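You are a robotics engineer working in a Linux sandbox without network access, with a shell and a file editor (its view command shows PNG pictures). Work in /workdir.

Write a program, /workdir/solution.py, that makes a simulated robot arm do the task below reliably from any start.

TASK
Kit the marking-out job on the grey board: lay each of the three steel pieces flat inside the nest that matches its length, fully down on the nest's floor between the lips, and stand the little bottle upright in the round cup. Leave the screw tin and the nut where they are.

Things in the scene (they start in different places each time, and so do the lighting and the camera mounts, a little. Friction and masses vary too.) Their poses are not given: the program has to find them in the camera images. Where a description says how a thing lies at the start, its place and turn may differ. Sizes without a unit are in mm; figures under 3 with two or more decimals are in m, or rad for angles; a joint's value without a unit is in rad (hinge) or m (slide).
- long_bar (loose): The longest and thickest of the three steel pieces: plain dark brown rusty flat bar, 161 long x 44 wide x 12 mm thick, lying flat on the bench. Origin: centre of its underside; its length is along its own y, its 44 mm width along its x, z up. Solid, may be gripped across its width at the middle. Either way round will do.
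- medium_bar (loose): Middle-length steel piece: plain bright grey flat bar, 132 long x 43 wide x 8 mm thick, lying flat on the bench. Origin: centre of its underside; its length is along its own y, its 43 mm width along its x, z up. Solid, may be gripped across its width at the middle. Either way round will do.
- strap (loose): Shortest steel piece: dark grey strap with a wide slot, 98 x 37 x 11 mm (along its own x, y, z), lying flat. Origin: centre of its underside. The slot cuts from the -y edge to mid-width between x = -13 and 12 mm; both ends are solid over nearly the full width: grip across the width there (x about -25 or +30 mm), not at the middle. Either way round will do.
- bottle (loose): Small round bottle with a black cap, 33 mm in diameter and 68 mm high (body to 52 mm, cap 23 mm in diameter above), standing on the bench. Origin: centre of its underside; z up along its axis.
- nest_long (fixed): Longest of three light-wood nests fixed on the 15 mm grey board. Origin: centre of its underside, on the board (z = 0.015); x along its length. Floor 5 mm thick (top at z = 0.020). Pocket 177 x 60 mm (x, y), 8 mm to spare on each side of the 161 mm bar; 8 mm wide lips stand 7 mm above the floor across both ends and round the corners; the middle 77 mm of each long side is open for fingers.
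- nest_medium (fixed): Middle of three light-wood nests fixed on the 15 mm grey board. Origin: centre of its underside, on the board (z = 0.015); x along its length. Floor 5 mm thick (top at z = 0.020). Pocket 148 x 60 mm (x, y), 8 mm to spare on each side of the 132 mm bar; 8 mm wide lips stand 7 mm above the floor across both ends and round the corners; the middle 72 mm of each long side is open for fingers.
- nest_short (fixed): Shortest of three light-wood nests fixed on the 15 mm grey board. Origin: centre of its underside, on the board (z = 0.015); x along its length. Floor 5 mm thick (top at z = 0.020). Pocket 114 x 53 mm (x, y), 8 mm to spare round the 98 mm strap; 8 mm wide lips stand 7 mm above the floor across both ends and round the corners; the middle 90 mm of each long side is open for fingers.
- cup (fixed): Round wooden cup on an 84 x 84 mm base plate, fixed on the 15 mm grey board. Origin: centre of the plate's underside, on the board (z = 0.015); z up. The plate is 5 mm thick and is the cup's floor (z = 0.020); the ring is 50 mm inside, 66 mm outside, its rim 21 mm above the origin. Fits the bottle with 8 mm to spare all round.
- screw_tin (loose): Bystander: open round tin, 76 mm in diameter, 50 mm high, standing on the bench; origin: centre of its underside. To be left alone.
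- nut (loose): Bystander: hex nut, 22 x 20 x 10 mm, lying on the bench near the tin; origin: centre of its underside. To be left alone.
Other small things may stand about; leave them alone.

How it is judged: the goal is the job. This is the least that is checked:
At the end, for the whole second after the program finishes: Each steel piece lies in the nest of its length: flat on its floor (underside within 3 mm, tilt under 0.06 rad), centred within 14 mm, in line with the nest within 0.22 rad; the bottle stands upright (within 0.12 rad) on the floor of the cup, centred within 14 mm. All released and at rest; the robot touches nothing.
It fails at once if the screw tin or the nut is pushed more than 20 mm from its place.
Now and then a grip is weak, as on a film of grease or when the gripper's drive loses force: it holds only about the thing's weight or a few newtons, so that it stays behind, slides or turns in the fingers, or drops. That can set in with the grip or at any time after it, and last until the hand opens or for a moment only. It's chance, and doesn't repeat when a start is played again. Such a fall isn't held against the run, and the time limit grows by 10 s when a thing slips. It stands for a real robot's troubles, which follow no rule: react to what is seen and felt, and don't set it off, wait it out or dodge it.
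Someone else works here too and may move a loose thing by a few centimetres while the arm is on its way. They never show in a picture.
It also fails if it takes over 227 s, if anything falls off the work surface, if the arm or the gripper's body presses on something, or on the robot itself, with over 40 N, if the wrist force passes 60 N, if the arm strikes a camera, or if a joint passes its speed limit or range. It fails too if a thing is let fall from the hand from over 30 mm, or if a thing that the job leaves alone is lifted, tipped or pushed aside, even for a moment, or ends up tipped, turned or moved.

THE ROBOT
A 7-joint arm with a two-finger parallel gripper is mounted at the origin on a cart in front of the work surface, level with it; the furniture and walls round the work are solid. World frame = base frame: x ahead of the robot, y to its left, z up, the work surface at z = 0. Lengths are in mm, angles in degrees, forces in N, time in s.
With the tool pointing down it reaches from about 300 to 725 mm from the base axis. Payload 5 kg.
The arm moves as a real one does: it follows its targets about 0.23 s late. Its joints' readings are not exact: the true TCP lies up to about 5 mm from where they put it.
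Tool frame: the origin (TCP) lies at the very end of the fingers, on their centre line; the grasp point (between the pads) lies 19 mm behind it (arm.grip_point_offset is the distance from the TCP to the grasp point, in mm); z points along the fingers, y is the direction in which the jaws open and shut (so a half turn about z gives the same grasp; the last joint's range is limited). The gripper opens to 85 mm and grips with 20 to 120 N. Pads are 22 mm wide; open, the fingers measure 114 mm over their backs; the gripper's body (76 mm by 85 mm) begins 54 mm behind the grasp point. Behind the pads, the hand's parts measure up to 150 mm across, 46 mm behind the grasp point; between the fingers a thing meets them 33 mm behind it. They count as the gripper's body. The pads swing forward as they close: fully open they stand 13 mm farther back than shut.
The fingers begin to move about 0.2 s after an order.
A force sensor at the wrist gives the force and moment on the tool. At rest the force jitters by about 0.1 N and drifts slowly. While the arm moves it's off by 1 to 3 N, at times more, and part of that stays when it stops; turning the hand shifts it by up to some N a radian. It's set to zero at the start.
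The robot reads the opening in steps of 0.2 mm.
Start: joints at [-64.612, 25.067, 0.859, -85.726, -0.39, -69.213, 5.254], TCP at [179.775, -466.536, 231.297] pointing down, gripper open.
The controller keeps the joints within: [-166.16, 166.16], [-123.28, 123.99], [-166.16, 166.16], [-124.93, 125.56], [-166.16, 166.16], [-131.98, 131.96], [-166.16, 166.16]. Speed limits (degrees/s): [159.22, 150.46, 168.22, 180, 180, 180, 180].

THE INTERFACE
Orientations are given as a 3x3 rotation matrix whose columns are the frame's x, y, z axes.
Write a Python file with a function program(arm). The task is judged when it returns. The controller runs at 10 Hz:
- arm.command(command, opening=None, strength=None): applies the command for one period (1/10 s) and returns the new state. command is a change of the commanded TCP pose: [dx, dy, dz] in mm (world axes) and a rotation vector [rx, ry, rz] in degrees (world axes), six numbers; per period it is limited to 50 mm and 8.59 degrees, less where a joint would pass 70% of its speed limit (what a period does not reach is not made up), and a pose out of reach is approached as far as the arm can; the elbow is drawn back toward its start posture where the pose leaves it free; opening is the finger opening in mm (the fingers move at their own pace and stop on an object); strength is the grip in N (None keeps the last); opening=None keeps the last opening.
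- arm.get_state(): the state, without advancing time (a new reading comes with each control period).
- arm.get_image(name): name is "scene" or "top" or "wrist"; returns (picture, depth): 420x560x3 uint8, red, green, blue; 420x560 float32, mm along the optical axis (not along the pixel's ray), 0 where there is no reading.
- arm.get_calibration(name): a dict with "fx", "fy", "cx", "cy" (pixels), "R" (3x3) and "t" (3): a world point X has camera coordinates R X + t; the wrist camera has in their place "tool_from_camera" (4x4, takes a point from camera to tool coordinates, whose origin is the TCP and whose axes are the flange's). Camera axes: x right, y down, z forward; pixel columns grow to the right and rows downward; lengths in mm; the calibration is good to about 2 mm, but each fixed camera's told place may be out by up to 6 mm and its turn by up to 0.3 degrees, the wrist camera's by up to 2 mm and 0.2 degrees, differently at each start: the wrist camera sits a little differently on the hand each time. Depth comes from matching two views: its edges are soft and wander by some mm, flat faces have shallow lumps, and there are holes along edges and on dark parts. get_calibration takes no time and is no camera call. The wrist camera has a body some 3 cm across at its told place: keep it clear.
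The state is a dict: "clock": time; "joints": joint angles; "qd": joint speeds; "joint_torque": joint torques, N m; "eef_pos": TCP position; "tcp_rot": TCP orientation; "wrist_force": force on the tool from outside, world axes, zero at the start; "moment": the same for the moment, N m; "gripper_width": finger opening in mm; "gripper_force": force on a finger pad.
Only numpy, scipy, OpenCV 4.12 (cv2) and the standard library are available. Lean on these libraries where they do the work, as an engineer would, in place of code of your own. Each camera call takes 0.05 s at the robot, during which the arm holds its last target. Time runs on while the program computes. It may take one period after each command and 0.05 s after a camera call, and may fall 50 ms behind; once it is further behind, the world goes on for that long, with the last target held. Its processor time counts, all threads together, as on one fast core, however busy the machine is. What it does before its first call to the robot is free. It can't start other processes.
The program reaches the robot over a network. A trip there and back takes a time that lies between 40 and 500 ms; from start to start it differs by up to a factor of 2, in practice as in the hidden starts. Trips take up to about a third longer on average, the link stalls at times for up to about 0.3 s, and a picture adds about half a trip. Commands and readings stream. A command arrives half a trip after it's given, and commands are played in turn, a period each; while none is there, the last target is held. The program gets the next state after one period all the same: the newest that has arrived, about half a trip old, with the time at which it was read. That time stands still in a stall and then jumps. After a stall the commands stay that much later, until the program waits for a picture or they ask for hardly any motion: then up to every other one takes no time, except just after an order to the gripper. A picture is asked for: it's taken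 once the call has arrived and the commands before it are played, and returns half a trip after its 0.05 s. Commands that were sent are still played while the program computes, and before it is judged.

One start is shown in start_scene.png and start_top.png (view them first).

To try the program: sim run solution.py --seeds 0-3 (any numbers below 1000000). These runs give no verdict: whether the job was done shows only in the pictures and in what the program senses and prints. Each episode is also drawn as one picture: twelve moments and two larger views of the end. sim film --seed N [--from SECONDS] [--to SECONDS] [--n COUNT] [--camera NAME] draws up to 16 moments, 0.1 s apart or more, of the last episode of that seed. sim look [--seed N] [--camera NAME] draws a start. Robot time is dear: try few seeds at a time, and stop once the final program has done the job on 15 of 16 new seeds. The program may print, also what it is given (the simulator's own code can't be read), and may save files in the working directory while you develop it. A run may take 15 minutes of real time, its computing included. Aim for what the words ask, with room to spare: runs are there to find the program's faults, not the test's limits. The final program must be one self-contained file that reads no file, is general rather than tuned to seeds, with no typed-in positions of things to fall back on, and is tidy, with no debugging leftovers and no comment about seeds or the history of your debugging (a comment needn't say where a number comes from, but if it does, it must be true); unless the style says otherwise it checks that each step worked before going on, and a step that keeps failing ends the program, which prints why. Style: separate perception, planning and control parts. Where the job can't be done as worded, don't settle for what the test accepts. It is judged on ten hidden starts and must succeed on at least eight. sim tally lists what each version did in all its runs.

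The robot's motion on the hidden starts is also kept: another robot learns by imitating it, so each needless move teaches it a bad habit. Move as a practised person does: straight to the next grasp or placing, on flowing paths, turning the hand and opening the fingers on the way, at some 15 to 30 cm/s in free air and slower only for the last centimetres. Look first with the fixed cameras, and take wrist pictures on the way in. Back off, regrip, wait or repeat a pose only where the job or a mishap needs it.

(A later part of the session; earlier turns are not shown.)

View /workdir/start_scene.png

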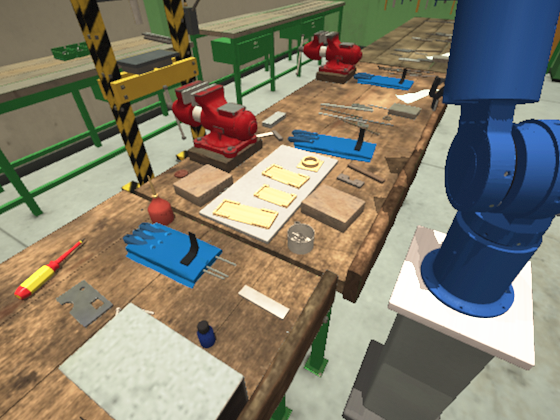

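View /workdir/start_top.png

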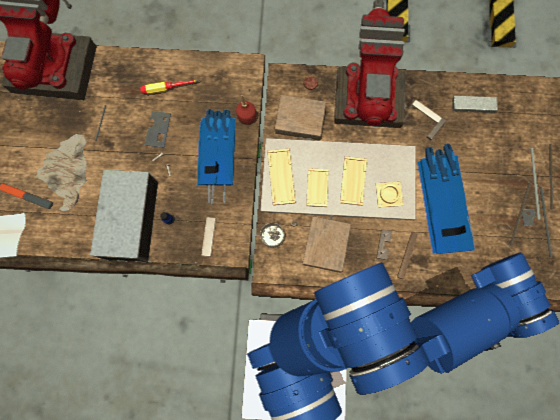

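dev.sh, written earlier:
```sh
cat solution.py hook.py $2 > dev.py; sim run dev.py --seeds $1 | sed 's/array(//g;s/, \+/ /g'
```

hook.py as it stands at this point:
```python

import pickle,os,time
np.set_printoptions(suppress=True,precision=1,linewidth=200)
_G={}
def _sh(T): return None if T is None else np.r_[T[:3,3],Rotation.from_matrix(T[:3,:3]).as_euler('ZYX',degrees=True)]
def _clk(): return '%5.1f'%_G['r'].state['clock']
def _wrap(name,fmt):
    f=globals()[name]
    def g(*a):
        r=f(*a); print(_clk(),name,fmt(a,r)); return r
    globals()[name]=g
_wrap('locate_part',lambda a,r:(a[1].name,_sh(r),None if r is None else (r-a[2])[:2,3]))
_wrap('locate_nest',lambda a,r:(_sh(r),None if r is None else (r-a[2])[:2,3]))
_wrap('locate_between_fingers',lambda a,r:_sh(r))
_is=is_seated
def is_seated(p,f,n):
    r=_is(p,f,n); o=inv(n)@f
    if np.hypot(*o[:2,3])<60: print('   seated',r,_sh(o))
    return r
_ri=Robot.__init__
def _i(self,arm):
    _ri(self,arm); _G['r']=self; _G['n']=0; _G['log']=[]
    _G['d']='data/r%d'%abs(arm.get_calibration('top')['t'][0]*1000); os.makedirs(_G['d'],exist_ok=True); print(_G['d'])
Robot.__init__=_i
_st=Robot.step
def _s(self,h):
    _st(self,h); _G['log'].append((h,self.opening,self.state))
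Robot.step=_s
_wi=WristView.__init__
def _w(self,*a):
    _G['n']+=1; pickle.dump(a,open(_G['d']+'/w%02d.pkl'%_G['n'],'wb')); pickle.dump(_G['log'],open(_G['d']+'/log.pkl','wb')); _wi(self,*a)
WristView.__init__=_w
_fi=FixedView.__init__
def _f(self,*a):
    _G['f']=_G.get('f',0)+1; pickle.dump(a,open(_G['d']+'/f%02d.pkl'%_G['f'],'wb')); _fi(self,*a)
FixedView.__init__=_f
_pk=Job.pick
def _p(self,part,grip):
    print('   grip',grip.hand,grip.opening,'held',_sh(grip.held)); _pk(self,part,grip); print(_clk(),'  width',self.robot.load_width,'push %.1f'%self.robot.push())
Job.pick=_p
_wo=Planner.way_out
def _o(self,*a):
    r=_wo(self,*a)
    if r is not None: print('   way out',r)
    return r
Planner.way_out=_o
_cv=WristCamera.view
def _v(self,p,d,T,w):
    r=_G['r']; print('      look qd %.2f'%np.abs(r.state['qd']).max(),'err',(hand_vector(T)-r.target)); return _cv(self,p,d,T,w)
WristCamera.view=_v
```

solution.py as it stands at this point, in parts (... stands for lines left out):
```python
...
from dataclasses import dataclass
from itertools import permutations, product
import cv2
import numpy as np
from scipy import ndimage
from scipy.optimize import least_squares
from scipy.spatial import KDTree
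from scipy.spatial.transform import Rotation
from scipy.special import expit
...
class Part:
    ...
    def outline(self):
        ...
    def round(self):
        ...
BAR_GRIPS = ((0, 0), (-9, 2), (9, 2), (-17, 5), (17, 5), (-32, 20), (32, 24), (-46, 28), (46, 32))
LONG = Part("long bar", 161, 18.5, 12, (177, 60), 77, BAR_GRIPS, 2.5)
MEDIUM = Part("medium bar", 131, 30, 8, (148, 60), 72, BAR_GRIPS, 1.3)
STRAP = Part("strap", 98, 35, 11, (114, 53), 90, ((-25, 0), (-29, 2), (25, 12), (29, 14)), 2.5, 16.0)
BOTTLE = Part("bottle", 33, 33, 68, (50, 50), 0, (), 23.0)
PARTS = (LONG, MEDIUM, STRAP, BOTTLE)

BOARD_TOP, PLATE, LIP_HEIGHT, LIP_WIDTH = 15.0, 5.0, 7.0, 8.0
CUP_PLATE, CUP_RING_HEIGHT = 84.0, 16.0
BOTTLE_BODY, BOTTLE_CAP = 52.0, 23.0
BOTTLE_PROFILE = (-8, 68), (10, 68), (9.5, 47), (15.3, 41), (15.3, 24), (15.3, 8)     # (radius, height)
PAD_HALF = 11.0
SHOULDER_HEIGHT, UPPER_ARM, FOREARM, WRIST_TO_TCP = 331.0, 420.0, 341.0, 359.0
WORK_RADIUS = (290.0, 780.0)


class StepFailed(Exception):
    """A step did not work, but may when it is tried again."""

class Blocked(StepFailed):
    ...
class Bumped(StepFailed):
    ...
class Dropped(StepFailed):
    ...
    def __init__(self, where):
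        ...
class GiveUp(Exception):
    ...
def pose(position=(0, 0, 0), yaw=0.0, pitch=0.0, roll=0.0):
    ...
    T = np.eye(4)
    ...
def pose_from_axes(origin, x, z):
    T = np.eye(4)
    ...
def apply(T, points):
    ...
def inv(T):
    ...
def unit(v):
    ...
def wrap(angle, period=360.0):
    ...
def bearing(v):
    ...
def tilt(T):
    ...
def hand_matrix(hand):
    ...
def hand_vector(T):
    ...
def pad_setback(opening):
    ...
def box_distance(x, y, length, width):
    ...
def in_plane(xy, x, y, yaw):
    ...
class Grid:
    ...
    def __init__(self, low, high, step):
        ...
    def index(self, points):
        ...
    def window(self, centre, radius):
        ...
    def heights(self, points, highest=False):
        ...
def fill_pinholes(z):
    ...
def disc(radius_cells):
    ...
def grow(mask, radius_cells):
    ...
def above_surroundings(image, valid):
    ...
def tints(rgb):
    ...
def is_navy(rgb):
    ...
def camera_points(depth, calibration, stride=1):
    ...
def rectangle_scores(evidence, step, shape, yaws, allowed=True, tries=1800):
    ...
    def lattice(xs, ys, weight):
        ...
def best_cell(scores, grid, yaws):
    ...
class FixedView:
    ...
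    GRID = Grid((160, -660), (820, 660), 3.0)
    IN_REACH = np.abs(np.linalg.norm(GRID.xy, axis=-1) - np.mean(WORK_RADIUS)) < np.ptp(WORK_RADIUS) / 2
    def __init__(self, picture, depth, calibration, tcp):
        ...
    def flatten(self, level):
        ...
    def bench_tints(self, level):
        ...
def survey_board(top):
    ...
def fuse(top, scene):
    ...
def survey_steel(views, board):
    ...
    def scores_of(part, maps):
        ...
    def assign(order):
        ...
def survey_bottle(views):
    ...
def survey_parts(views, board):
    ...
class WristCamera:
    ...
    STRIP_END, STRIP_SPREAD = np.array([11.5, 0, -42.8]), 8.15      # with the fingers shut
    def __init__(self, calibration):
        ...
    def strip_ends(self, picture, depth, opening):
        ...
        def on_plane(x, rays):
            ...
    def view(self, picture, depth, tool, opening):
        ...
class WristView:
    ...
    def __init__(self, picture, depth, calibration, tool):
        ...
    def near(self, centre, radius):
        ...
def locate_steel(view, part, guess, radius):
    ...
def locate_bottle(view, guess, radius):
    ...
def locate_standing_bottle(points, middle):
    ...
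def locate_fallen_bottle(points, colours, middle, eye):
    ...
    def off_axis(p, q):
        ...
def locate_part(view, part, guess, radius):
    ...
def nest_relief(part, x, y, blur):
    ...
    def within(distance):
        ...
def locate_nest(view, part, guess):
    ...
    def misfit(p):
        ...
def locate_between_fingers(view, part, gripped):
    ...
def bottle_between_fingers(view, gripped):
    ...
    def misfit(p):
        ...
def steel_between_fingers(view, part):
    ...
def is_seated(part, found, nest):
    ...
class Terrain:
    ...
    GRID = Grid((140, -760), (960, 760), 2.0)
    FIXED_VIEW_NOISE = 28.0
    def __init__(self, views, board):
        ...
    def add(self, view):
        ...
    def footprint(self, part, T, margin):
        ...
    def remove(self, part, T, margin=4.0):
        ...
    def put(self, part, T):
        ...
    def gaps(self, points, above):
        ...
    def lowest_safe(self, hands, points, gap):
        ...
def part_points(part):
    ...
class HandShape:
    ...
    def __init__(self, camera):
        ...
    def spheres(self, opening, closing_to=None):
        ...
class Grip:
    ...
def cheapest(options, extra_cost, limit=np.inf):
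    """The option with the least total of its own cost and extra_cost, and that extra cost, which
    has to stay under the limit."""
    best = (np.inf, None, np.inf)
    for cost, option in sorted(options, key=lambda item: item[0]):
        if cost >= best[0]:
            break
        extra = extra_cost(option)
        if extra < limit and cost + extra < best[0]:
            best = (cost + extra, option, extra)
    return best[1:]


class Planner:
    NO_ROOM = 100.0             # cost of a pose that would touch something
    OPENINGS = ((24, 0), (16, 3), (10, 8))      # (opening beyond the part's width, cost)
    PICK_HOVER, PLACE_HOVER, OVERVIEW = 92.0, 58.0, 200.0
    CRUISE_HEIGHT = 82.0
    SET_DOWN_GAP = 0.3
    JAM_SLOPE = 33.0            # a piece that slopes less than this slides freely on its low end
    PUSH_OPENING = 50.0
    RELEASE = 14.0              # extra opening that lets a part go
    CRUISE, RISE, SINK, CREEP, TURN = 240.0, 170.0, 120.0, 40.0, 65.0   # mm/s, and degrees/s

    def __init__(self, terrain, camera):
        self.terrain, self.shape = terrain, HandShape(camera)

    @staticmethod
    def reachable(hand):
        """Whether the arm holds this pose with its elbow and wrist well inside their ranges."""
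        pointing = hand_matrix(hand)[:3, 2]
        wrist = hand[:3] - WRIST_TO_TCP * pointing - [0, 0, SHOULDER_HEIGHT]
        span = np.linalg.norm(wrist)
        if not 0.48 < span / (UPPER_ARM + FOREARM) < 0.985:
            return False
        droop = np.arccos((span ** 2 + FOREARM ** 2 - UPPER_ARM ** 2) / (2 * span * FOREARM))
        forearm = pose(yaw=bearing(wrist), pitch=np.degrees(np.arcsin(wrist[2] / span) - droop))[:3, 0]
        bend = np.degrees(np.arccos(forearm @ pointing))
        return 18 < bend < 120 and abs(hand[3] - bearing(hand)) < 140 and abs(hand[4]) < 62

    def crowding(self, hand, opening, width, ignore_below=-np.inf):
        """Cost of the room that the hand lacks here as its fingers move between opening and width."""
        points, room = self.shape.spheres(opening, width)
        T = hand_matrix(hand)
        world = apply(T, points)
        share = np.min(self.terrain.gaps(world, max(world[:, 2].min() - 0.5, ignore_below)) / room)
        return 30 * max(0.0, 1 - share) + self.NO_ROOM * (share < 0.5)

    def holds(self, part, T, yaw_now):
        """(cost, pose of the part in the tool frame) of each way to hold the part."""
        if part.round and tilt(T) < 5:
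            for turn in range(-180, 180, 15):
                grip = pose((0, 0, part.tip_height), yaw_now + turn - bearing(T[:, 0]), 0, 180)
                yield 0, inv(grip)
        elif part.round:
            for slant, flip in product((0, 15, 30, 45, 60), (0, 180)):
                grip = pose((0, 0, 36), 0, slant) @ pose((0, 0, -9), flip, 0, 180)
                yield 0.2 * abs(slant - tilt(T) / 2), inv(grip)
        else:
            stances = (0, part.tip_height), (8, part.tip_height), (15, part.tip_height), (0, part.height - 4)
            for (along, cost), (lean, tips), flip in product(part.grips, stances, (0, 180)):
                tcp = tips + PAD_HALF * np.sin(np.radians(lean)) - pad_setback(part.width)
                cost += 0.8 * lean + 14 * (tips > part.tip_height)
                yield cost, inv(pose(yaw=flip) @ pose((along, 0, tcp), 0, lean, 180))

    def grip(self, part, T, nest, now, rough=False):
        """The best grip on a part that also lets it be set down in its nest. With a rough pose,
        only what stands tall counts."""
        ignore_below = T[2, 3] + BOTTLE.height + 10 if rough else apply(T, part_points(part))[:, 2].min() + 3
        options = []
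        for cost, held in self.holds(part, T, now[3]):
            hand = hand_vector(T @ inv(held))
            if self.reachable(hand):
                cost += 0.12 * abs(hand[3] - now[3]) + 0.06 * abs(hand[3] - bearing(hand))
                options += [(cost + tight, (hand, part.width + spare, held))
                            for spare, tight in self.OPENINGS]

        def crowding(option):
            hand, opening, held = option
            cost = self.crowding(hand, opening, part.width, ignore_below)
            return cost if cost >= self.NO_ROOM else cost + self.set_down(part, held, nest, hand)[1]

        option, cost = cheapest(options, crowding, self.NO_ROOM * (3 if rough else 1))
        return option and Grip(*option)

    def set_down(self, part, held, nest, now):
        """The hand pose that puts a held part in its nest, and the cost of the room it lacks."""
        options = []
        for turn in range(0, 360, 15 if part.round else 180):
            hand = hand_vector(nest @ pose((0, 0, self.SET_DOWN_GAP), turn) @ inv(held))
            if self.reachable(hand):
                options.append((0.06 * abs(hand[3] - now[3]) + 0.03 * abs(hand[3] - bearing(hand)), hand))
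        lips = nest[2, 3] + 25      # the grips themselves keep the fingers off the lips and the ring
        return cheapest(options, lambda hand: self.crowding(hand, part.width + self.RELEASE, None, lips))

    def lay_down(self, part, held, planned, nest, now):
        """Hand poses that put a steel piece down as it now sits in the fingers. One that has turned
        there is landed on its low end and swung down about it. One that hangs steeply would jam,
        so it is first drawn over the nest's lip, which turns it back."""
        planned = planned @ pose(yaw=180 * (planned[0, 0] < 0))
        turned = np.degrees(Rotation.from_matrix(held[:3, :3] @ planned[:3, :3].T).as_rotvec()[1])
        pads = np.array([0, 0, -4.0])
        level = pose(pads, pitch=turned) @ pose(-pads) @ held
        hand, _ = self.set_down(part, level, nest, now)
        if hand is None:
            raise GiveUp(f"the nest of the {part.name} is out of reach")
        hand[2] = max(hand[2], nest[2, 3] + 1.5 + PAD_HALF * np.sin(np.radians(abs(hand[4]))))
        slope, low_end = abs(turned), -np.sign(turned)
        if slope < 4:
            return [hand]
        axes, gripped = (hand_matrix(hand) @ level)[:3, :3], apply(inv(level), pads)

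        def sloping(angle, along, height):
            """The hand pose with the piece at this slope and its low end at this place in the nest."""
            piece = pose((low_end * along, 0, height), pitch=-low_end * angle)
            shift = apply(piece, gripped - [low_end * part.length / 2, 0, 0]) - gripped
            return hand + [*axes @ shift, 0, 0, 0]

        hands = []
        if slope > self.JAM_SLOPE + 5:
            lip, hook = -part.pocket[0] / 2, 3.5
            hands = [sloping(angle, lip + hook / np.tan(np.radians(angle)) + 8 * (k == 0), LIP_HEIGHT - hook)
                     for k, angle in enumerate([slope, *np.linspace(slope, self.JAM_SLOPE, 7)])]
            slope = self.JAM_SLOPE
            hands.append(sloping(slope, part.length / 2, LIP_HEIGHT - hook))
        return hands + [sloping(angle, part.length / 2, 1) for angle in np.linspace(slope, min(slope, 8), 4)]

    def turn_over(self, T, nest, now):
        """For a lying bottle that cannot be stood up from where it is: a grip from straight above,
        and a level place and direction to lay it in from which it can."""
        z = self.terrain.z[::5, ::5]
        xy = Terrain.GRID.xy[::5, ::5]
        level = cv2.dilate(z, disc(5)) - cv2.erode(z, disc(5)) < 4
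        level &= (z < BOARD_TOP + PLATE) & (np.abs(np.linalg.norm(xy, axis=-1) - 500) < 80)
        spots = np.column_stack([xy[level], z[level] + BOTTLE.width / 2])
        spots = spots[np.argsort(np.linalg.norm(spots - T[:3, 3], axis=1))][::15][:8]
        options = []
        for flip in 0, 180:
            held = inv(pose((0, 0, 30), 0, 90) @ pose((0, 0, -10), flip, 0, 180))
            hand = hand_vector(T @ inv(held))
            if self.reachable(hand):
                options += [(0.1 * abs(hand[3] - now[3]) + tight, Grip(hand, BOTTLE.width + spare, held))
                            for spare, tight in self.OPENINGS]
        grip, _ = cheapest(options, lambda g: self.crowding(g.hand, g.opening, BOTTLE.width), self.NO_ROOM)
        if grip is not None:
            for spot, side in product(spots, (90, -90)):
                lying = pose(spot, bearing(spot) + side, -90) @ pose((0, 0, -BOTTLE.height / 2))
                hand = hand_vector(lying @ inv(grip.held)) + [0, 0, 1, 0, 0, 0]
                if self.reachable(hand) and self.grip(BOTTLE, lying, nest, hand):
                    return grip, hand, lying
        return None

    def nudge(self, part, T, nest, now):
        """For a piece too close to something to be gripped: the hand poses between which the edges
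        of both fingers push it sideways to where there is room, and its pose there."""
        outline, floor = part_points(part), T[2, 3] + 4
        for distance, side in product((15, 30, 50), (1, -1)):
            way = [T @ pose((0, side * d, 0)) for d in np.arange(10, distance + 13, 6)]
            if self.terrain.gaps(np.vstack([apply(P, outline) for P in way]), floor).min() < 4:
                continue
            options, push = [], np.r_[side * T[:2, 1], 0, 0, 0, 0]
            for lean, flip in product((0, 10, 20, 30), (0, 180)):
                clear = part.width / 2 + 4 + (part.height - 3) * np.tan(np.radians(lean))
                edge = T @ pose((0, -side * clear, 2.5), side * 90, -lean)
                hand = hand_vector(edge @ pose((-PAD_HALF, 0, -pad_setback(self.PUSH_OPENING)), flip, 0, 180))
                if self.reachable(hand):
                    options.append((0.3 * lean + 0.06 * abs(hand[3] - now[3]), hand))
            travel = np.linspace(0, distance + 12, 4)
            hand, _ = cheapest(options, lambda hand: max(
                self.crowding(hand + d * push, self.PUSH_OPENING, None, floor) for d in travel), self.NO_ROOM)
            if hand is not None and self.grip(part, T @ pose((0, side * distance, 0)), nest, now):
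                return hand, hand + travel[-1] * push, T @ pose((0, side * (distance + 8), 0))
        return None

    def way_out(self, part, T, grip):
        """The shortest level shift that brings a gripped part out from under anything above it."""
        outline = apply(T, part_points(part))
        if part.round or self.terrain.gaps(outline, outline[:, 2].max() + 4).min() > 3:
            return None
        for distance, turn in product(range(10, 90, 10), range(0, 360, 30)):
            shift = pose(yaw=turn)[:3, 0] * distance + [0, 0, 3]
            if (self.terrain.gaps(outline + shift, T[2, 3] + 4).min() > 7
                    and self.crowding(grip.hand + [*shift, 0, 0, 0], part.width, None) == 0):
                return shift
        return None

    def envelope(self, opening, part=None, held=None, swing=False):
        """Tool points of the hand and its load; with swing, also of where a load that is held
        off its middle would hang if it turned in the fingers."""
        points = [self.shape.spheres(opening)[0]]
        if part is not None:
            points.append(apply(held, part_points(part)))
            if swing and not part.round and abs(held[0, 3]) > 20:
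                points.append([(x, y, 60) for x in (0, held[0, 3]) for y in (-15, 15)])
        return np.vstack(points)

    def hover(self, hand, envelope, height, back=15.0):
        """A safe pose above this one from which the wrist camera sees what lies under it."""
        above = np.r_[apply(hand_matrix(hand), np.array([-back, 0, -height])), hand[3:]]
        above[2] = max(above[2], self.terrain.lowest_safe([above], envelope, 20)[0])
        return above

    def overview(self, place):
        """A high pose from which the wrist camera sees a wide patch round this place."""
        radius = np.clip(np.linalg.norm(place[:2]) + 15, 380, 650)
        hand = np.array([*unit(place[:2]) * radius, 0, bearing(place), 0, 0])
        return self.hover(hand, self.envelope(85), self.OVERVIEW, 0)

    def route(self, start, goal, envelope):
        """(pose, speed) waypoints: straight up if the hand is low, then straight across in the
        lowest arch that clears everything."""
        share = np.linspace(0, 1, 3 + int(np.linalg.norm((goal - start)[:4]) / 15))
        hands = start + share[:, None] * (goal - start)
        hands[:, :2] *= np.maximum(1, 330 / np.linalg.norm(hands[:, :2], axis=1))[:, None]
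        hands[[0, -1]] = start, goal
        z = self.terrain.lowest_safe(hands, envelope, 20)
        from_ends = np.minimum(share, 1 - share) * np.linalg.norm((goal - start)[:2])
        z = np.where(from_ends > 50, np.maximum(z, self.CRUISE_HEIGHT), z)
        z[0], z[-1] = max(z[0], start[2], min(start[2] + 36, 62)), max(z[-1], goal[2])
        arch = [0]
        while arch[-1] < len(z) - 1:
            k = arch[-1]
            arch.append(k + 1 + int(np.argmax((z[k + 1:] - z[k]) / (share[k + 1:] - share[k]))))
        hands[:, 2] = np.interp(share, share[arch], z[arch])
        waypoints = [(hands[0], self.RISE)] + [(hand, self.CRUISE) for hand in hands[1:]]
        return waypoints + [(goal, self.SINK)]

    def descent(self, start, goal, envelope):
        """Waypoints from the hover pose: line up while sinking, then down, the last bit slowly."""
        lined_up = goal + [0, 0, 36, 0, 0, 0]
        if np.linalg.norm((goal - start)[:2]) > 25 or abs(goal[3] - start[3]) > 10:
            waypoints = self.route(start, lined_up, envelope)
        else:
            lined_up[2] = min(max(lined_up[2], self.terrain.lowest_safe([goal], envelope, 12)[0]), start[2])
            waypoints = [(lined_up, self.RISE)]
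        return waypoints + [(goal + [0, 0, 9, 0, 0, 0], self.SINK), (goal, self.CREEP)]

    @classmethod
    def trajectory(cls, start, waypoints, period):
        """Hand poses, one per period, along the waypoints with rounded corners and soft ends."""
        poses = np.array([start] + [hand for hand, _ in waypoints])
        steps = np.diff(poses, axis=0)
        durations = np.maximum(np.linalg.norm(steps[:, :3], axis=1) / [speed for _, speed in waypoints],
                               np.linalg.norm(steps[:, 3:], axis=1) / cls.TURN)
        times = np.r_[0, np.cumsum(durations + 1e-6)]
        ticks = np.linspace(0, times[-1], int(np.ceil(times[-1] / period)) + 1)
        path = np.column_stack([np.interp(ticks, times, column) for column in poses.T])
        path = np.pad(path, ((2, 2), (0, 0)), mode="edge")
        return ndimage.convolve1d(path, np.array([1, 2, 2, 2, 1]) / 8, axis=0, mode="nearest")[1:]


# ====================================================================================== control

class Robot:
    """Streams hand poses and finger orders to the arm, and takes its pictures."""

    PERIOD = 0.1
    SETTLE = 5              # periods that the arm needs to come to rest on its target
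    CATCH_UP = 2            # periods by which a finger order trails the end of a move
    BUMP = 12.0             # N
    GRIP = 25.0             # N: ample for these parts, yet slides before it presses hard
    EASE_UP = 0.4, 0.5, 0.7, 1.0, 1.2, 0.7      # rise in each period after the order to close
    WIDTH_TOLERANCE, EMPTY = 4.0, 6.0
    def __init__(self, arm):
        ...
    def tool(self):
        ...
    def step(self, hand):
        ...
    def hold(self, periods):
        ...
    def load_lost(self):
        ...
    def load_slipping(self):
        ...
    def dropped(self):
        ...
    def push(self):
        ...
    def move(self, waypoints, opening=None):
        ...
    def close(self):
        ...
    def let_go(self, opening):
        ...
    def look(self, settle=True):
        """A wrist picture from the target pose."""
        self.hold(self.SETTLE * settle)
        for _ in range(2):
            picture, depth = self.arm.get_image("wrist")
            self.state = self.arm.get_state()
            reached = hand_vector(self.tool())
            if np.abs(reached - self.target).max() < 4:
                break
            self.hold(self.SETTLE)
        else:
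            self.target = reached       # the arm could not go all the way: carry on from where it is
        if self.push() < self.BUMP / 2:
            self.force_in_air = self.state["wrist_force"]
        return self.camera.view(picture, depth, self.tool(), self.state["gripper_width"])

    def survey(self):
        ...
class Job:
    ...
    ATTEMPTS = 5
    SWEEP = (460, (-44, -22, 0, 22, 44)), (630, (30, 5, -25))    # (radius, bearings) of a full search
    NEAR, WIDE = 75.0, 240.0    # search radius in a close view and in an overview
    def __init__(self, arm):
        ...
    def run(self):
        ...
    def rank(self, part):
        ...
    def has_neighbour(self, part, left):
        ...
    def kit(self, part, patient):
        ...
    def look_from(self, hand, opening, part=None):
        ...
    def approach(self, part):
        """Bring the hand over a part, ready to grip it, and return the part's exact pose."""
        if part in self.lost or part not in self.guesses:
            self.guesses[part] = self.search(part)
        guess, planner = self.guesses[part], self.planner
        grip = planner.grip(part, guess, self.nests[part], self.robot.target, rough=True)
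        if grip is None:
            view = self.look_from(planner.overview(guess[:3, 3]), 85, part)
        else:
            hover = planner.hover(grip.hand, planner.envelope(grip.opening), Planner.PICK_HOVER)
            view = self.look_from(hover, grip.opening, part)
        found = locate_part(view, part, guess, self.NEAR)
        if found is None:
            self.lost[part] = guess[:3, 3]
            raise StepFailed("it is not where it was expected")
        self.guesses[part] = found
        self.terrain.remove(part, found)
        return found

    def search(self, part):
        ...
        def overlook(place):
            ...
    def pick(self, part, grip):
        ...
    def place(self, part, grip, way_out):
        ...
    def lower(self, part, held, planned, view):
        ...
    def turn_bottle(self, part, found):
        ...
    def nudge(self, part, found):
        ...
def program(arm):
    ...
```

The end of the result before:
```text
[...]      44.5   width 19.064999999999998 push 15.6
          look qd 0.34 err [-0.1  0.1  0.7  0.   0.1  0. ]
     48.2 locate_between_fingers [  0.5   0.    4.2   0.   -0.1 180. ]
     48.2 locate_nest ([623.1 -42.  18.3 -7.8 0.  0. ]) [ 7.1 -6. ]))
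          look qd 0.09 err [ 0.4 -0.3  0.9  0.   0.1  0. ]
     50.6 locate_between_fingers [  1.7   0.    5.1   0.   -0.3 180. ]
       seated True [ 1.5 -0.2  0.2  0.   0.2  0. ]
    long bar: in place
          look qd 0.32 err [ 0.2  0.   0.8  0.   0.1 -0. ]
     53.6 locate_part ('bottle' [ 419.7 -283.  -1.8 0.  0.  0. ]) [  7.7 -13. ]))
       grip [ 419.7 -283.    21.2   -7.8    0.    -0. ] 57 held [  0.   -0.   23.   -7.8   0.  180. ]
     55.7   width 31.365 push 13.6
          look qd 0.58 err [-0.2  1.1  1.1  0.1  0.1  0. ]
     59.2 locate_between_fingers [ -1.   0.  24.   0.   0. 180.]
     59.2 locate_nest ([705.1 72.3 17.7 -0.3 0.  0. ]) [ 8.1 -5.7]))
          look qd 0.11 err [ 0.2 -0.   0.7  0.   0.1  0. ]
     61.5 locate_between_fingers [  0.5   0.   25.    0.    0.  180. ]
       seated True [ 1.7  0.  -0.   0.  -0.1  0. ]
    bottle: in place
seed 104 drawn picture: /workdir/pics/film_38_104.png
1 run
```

```bash
cd /workdir && cat > e9.py <<'E'
exec(open('ed.py').read())
between('''        """A wrist picture from the target pose."""''','''        if self.push() < self.BUMP / 2''','''        """A wrist picture from the target pose, taken again if the arm was not yet still there."""
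        for periods in self.SETTLE * settle, 2, self.SETTLE:
            self.hold(periods)
            picture, depth = self.arm.get_image("wrist")
            self.state = self.arm.get_state()
            reached = hand_vector(self.tool())
            arrived = np.abs(reached - self.target).max() < 4
            if arrived and np.abs(self.state["qd"]).max() < self.STILL:
                break
        if not arrived:
            self.target = reached       # the arm could not go all the way: carry on from where it is
''')
rep('''    BUMP = 12.0 ''','''    STILL = 1.6             # degrees/s
    BUMP = 12.0 ''')
rep('''        self.guesses[part] = found
        self.terrain.remove(part, found)
''','''        found[2, 3] = max(found[2, 3], LOWEST_BENCH)
        self.guesses[part] = found
        self.terrain.remove(part, found)
''')
rep('''PAD_HALF = 11.0
''','''LOWEST_BENCH = -2.5     # a reading of the bench below this is not believed
PAD_HALF = 11.0
''')
save()
E
python e9.py; sed -i "s/look qd %.2f'%np.abs(r.state\['qd'\]).max(),'err',(hand_vector(T)-r.target))/look qd %.2f'%np.abs(r.state['qd']).max()) if np.abs(r.state['qd']).max()>1 else 0/" hook.py; bash dev.sh 106-109
```

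```text
seed 106: ran (47.43 s 1.27 s of it while the program computed)
  peaks (forces smoothed over 0.04 s; joint_speed as a share of its limit): {'wrist_N': 35.07 'joint_speed': 0.24}
  printed:
    data/r9719
      4.0 locate_part ('medium bar' [ 393.9 -371.8 -0.8 -39.5 0.  0. ]) [2.9 0.2]))
       grip [ 393.9 -371.8   -0.3  -39.5    0.    -0. ] 54 held [   0.    -0.     0.5    0.     0.  -180. ]
      6.2   width 28.905 push 2.8
      8.8 locate_between_fingers [ -1.1   0.    2.3   0.   -0.4 180. ]
      8.8 locate_nest ([ 643.7 -315.  17.9 -6.2 0.  0. ]) [3.7 0. ]))
     11.0 locate_between_fingers [ -0.4   0.    2.7   0.   -0.5 180. ]
       seated True [ 0.8 -0.4  0.5 -0.   0.4 -0. ]
    medium bar: in place
     15.1 locate_part ('long bar' [451.7 225.9 -1.6 -24.7 0.  0. ]) [0.7 0.9]))
       grip [451.7 225.9   0.8 -24.7   0.   -0. ] 42.5 held [   0.    -0.     2.4    0.     0.  -180. ]
     17.3   width 19.27 push 14.2
     20.5 locate_between_fingers [ -0.5   0.    2.7   0.   -0.1 180. ]
     20.5 locate_nest ([643.6 -48.3 18.6 -0.7 0.  0. ]) [ 3.6 -0.3]))
     22.7 locate_between_fingers [  0.6   0.    3.5   0.   -0.3 180. ]
       seated True [ 0.9 -0.6 -0.1  0.   0.3 -0.1]
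    long bar: in place
          look qd 1.41
     26.1 locate_part ('strap' [483.3 307.2 -1.7 -36.  0.  0. ]) [2.3 4.2]))
       grip [463.  321.9  -0.5 -36.    0.   -0. ] 59 held [  25.    -0.     1.2    0.     0.  -180. ]
     28.3   width 33.825 push 22.7
     32.2 locate_between_fingers [ 27.3   0.    1.9   0.   -0.6 180. ]
     32.2 locate_nest ([ 633.4 -157.5 18.3 -9.  0.  0. ]) [2.4 1.5]))
     34.6 locate_between_fingers [ 27.8   0.    2.5   0.   -0.3 180. ]
       seated True [ 0.6 -0.7 -0.   0.   0.2 -0.1]
    strap: in place
     37.3 locate_part ('bottle' [ 365.6 -211.7 -1.2 0.  0.  0. ]) [ 4.6 -7.7]))
       grip [ 365.6 -211.7   21.8   -9.     0.    -0. ] 57 held [  0.  -0.  23.  -9.   0. 180.]
     39.5   width 31.775 push 2.2
     42.6 locate_between_fingers [ -0.5   0.   23.    0.    0.  180. ]
     42.6 locate_nest ([598.3 78.3 18.6 80.9 0.  0. ]) [3.3 0.3]))
     44.9 locate_between_fingers [  0.   0.  23.   0.   0. 180.]
       seated True [ -0.3  -0.7   0.8 -74.9  -0.1  -0. ]
    bottle: in place
seed 107: ran (55.98 s 1.32 s of it while the program computed)
  peaks (forces smoothed over 0.04 s; joint_speed as a share of its limit): {'wrist_N': 35.19 'joint_speed': 0.29}
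  printed:
    data/r9295
          look qd 1.96
      6.2 locate_part ('long bar' [ 387.3 -300.8 -0.4 23.5 0.  0. ]) [-3.7 2.2]))
       grip [ 387.3 -300.8    2.    23.5    0.    -0. ] 42.5 held [   0.    -0.     2.4    0.     0.  -180. ]
      8.4   width 19.064999999999998 push 4.7
     11.1 locate_between_fingers [ -0.5   0.    4.3   0.   -0.2 180. ]
     11.1 locate_nest ([ 613.1 -320.3 17.6 4.9 0.  0. ]) [-2.9 3.7]))
     13.4 locate_between_fingers [ -0.4   0.    4.4   0.   -0.2 180. ]
       seated True [0.9 1.  0.3 0.1 0.2 0. ]
    long bar: in place
     16.2 locate_part ('medium bar' [ 366.5 -231.  -0.8 17.8 0.  0. ]) [-6.5 0. ]))
       grip [ 366.5 -231.    -0.3   17.8    0.    -0. ] 54 held [   0.    -0.     0.5    0.     0.  -180. ]
     18.5   width 29.11 push 8.0
    medium bar: it slipped from the fingers
     21.4 locate_part ('medium bar' [ 365.6 -229.9 -0.7 17.9 0.  0. ]) [-1.  1.1]))
       grip [ 365.6 -229.9   -0.2   17.9    0.    -0. ] 54 held [   0.    -0.     0.5    0.     0.  -180. ]
     23.6   width 29.11 push 23.0
          look qd 1.24
     27.0 locate_between_fingers [  0.4   0.    2.    0.   -0.2 180. ]
     27.0 locate_nest ([638.1 71.7 18.  10.1 0.  0. ]) [1.1 2.7]))
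     29.4 locate_between_fingers [  0.7   0.    2.2   0.   -0.4 180. ]
       seated True [ 0.1 -0.3  0.   0.   0.3  0. ]
    medium bar: in place
     32.6 locate_part ('strap' [484.1 357.9 -1.  -10.9 0.  0. ]) [3.1 0.9]))
       grip [459.5 362.6   0.2 -10.9   0.   -0. ] 59 held [  25.    -0.     1.2    0.     0.  -180. ]
     35.0   width 33.825 push 21.2
     39.3 locate_between_fingers [ 23.1   0.    3.1   0.   -0.5 180. ]
     39.3 locate_nest ([ 619.4 -165.8 17.6 -5.9 0.  0. ]) [-2.6 2.2]))
     41.8 locate_between_fingers [ 23.6   0.    3.2   0.   -0.2 180. ]
       seated True [ 0.7 -0.5  0.6 -0.   0.2 -0. ]
    strap: in place
     45.4 locate_part ('bottle' [508.5 259.8 -2.  0.  0.  0. ]) [6.5 4.8]))
       grip [508.5 259.8  21.   -5.9  -0.   -0. ] 57 held [  0.   -0.   23.   -5.9   0.  180. ]
     47.8   width 31.775 push 13.5
     51.0 locate_between_fingers [ -0.5   0.   24.    0.    0.  180. ]
     51.0 locate_nest ([694.  -51.3 17.7 -79.9 0.  0. ]) [ 0.  -0.3]))
     53.4 locate_between_fingers [  0.    0.   24.5   0.    0.  180. ]
       seated True [-0.3  0.9  0.3 75.  -0.1  0.1]
    bottle: in place
seed 108: ran (48.49 s 1.22 s of it while the program computed)
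  peaks (forces smoothed over 0.04 s; joint_speed as a share of its limit): {'wrist_N': 21.78 'joint_speed': 0.23}; upsets: ['long_bar was moved 27 mm at 25.0 s']
  printed:
    data/r86
          look qd 1.62
      5.4 locate_part ('medium bar' [ 403.1 -363.9 -0.4 -14.1 0.  0. ]) [-2.9 2.1]))
       grip [ 403.1 -363.9    0.   -14.1    0.    -0. ] 54 held [   0.    -0.     0.5    0.     0.  -180. ]
      7.6   width 28.905 push 2.5
          look qd 1.06
     10.8 locate_between_fingers [ -1.    0.    2.6   0.   -0.3 180. ]
     10.8 locate_nest ([648.7 -62.1 18.5 8.1 0.  0. ]) [-0.3 3.9]))
     13.0 locate_between_fingers [ -0.2   0.    3.2   0.   -0.4 180. ]
       seated True [ 0.7 -0.5  0.3 -0.   0.3 -0. ]
    medium bar: in place
     15.9 locate_part ('strap' [ 408.3 -212.  -0.7 -21.8 0.  0. ]) [-0.7 1. ]))
       grip [ 385.  -202.7    0.5  -21.8    0.    -0. ] 45 held [  25.    -0.     1.2    0.     0.  -180. ]
     17.9   width 34.03 push 21.6
     20.7 locate_between_fingers [ 24.3   0.    3.1   0.   -0.9 180. ]
     20.7 locate_nest ([ 651.3 -181.1 17.8 0.9 0.  0. ]) [-0.7 1.9]))
     23.1 locate_between_fingers [ 25.    0.    3.3   0.   -0.4 180. ]
       seated True [ 0.9 -0.6  0.5 -0.   0.3 -0. ]
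    strap: in place
     27.3 locate_part ('long bar' [420.3 225.6 -1.1 -32.6 0.  0. ]) [-12.7 -20.4]))
       grip [420.3 225.6   1.3 -32.6   0.   -0. ] 42.5 held [   0.    -0.     2.4    0.     0.  -180. ]
     29.5   width 19.064999999999998 push 19.8
     32.1 locate_between_fingers [ -0.7   0.    3.3   0.   -0.  180. ]
     32.1 locate_nest ([621.3 78.1 18.3 -3.  0.  0. ]) [-0.7 0.1]))
     34.3 locate_between_fingers [  0.4   0.    4.    0.   -0.3 180. ]
       seated True [ 1.2 -0.7  0.1  0.   0.2 -0. ]
    long bar: in place
     37.2 locate_part ('bottle' [441.4 330.5 -1.9 0.  0.  0. ]) [8.4 6.5]))
       grip [441.4 330.5  21.1  -3.   -0.   -0. ] 57 held [ -0.  -0.  23.  -3.   0. 180.]
     39.4   width 31.775 push 13.1
     43.7 locate_between_fingers [ -1.5   0.   23.    0.    0.  180. ]
     43.7 locate_nest ([ 563.7 -308.7 18.4 -7.  0.  0. ]) [-1.3 0.3]))
     46.0 locate_between_fingers [ -1.   0.  24.   0.   0. 180.]
       seated True [ 0.7 -0.4 -0.2  0.  -0.1 -0. ]
    bottle: in place
seed 109: ran (49.93 s 1.3 s of it while the program computed)
  peaks (forces smoothed over 0.04 s; joint_speed as a share of its limit): {'wrist_N': 26.82 'joint_speed': 0.29}
  printed:
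    data/r27456
          look qd 2.09
      6.1 locate_part ('strap' [ 407.3 -219.  -0.9 2.6 0.  0. ]) [1.3 3. ]))
       grip [ 382.3 -220.2    0.3    2.6    0.    -0. ] 59 held [  25.    -0.     1.2    0.     0.  -180. ]
      8.2   width 33.825 push 11.1
     11.2 locate_between_fingers [ 23.7   0.    3.5   0.   -1.  180. ]
     11.2 locate_nest ([ 654.9 -276.1 17.1 0.2 0.  0. ]) [-0.1 5.9]))
     13.5 locate_between_fingers [ 24.6   0.    3.1   0.   -0.2 180. ]
       seated True [ 0.8 -0.5  0.9  0.   0.2 -0.1]
    strap: in place
     17.4 locate_part ('long bar' [477.1 237.3 -1.3 -20.2 0.  0. ]) [5.1 6.3]))
       grip [477.1 237.3   1.1 -20.2   0.   -0. ] 42.5 held [   0.    -0.     2.4    0.     0.  -180. ]
     19.6   width 19.064999999999998 push 14.6
     22.6 locate_between_fingers [ -1.2   0.    3.6   0.   -0.1 180. ]
     22.6 locate_nest ([627.5 -41.4 18.2 -3.7 0.  0. ]) [2.5 6.6]))
     24.9 locate_between_fingers [ -0.4   0.    4.8   0.   -0.4 180. ]
       seated True [ 1.9 -0.9  0.1 -0.   0.2 -0.1]
    long bar: in place
     28.4 locate_part ('medium bar' [473.9 380.7 -1.4 -19.6 0.  0. ]) [7.9 5.7]))
       grip [473.9 380.7  -1.  -19.6   0.   -0. ] 54 held [   0.    -0.     0.5    0.     0.  -180. ]
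     30.7   width 28.905 push 15.9
     33.9 locate_between_fingers [  0.2   0.    1.7   0.    0.  180. ]
     33.9 locate_nest ([641.4 73.5 18.5 -0.  0.  0. ]) [4.4 4.5]))
     36.2 locate_between_fingers [  0.7   0.    2.7   0.   -0.4 180. ]
       seated True [ 0.1 -0.3 -0.5  0.   0.3 -0. ]
    medium bar: in place
     39.8 locate_part ('bottle' [ 424.4 -333.6 -2.3 0.  0.  0. ]) [ 3.4 -0.6]))
       grip [ 424.4 -333.6   20.7   -0.     0.    -0. ] 57 held [ -0.  -0.  23.  -0.   0. 180.]
     42.2   width 31.775 push 16.3
     45.1 locate_between_fingers [ -1.   0.  23.   0.   0. 180.]
     45.1 locate_nest ([ 641.5 -156.9 18.2 -83.5 0.  0. ]) [4.5 8.1]))
     47.4 locate_between_fingers [ -0.5   0.   24.    0.    0.  180. ]
       seated True [-1.5  1.2 -0.4 75.2 -0.1  0. ]
    bottle: in place
seed 106 drawn picture: /workdir/pics/film_42_106.png
seed 107 drawn picture: /workdir/pics/film_42_107.png
seed 108 drawn picture: /workdir/pics/film_42_108.png
seed 109 drawn picture: /workdir/pics/film_42_109.png
4 run
```

```bash
cd /workdir && cat > e10.py <<'E'
exec(open('ed.py').read())
rep("    STILL = 1.6             # degrees/s\n","    STILL = (1.6,) * 6 + (5.0,)     # joint speeds, in degrees/s, that leave a picture true\n")
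rep('''np.abs(self.state["qd"]).max() < self.STILL''','''np.all(np.abs(self.state["qd"]) < self.STILL)''')
save()
E
python e10.py; (cat inj.py; cat <<'E'
PLAN={BOTTLE:((5,13),3,10)}
_ji=Job.__init__
def _j(self,arm):
    global PARTS
    _ji(self,arm); PARTS=(BOTTLE,)
Job.__init__=_j
E
) > i2.py; bash dev.sh 106-109 i2.py
```

```text
seed 106: ran (33.0 s 1.1 s of it while the program computed)
  peaks (forces smoothed over 0.04 s; joint_speed as a share of its limit): {'wrist_N': 7.99 'joint_speed': 0.68}
  printed:
    data/r9719
          look qd 1.22
      5.2 locate_part ('bottle' [ 365.1 -212.6 -1.6 0.  0.  0. ]) [ 4.1 -8.6]))
       grip [ 365.1 -212.6   21.4  -68.9    0.    -0. ] 57 held [ -0.   -0.   23.  -68.9   0.  180. ]
      7.5   width 31.775 push 4.9
       INJECT bottle 8 3 10
    bottle: it slipped from the fingers
          look qd 1.48
     12.0 locate_part ('bottle' [ 432.7 -117.  61.4 -140.5 88.3 180. ]) [27.  43.5]))
          look qd 2.51
     16.2 locate_part ('bottle' [ 436.9 -112.9 61.8 -140.4 86.4 -180. ]) [4.2 4.2]))
       grip [459.4 -94.3  53.6  39.6 -48.6  -0. ] 57 held [-25.5  -0.   16.5  -0.  -45.  180. ]
     18.3   width 31.57 push 0.6
          look qd 6.23
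     22.9 locate_between_fingers None
     22.9 locate_nest ([599.8 79.3 20.7 80.6 0.  0. ]) [4.8 1.3]))
          look qd 6.53
     26.6 locate_between_fingers None
    bottle: it could not be seen to lie right in its nest
          look qd 2.79
     30.6 locate_part ('bottle' [598.4 73.2 18.5 0.  0.  0. ]) [-1.4 -6.2]))
       seated True [ -6.3   0.4  -2.2 -80.6   0.    0. ]
    bottle: in place
seed 107: ran (37.84 s 1.02 s of it while the program computed)
  peaks (forces smoothed over 0.04 s; joint_speed as a share of its limit): {'wrist_N': 24.67 'joint_speed': 0.35}
  printed:
    /workdir/dev.py:1320: UserWarning: Gimbal lock detected. Setting third angle to zero since it is not possible to uniquely determine all angles.
      self.pick(part grip)
    data/r9295
          look qd 1.59
      6.5 locate_part ('bottle' [507.9 254.5 -2.6 0.  0.  0. ]) [ 5.9 -0.5]))
       grip [507.9 254.5  20.5 -23.9  -0.   -0. ] 57 held [ -0.   -0.   23.  -23.9   0.  180. ]
      9.1   width 31.57 push 0.6
       INJECT bottle 12 3 10
    bottle: it slipped from the fingers
          look qd 1.46
     14.0 locate_part ('bottle' [ 634.4 70.4 35.6 123.9 89.6 -180. ]) [ 47.1 -47.3]))
     15.8 locate_part ('bottle' [636.1 73.4 34.1 -56.1 89.6 0. ]) [1.7 3. ]))
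       grip [652.8  48.5  24.3 -56.1   0.4  -0. ] 57 held [-30.   0. -10. 180. -90.   0.]
     18.8   width 31.775 push 26.4
     25.1 locate_part ('bottle' [ 568.7 -72.5 31.8 -92.3 87.1 -180. ]) [1.1 1.4]))
       grip [569.9 -43.2  24.   87.7 -47.9  -0. ] 57 held [-25.5  -0.   16.5  -0.  -45.  180. ]
     27.3   width 31.365 push 4.8
     30.4 locate_between_fingers None
     30.4 locate_nest ([692.6 -49.7 17.4 -80.1 0.  0. ]) [-1.4 1.3]))
     32.8 locate_between_fingers None
    bottle: it could not be seen to lie right in its nest
          look qd 1.57
     35.3 locate_part ('bottle' [692.4 -41.  16.2 0.  0.  0. ]) [-0.3 8.7]))
       seated True [-8.6  1.2 -1.2 80.1  0.   0. ]
    bottle: in place
seed 108: ran (33.37 s 0.9 s of it while the program computed)
  peaks (forces smoothed over 0.04 s; joint_speed as a share of its limit): {'wrist_N': 23.31 'joint_speed': 0.68}; upsets: ['long_bar was moved 27 mm at 4.5 s']
  printed:
    data/r86
          look qd 1.64
      7.8 locate_part ('bottle' [439.9 327.4 -0.8 0.  0.  0. ]) [6.9 3.4]))
       grip [439.9 327.4  22.2 -68.9   0.   -0. ] 57 held [ -0.   -0.   23.  -68.9   0.  180. ]
     10.0   width 31.775 push 1.2
       INJECT bottle 6 3 10
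    bottle: it slipped from the fingers
          look qd 2.92
     16.2 locate_part ('bottle' [ 501.  261.1 15.3 -117.2 83.  0. ]) [ 51.4 -32.1]))
          look qd 3.81
     19.8 locate_part ('bottle' [ 497.2 259.7 16.2 -117.6 83.4 0. ]) [-3.7 -1.3]))
       grip [483.2 233.   13.3  62.4  38.4  -0. ] 57 held [ 25.5  -0.   16.5 180.  -45.  180. ]
     22.0   width 31.365 push 5.8
          look qd 1.18
     26.4 locate_between_fingers None
     26.4 locate_nest ([ 564.4 -306.9 18.7 -6.7 0.  0. ]) [-0.6 2.1]))
     28.6 locate_between_fingers None
    bottle: it could not be seen to lie right in its nest
          look qd 1.06
     30.9 locate_part ('bottle' [ 560.6 -313.4 17.4 0.  0.  0. ]) [-3.8 -6.5]))
       seated True [-3.  -6.9 -1.3  6.7  0.   0. ]
    bottle: in place
seed 109: ran (30.92 s 3.09 s of it while the program computed)
  peaks (forces smoothed over 0.04 s; joint_speed as a share of its limit): {'wrist_N': 9.18 'joint_speed': 0.59}
  printed:
    data/r27456
      6.2 locate_part ('bottle' [ 424.4 -333.4 -2.1 0.  0.  0. ]) [ 3.4 -0.4]))
       grip [ 424.4 -333.4   20.9  -68.9    0.    -0. ] 57 held [ -0.   -0.   23.  -68.9   0.  180. ]
      8.6   width 31.775 push 8.1
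       INJECT bottle 5 3 10
    bottle: it slipped from the fingers
     13.0 locate_part ('bottle' [ 298.5 -345.  18.1 -169.8 89.2 -180. ]) [-140.2 -22.5]))
          look qd 1.49
     17.1 locate_part ('bottle' [ 434.2 -316.3 14.2 -166.4 87.7 -0. ]) [135.6 28.7]))
       grip [ 405.1 -323.3    9.    13.6   42.7   -0. ] 57 held [ 25.5  -0.   16.5 180.  -45.  180. ]
     20.4   width 31.98 push 0.6
          look qd 1.13
     23.6 locate_between_fingers None
     23.6 locate_nest ([ 640.1 -155.9 15.7 -83.6 0.  0. ]) [3.1 9.1]))
     25.9 locate_between_fingers None
    bottle: it could not be seen to lie right in its nest
     28.4 locate_part ('bottle' [ 641.2 -156.7 18.6 0.  0.  0. ]) [ 1.1 -0.8]))
       seated True [ 0.9  1.   2.9 83.6  0.   0. ]
    bottle: in place
seed 106 drawn picture: /workdir/pics/film_46_106.png
seed 107 drawn picture: /workdir/pics/film_46_107.png
seed 108 drawn picture: /workdir/pics/film_46_108.png
seed 109 drawn picture: /workdir/pics/film_46_109.png
4 run
```

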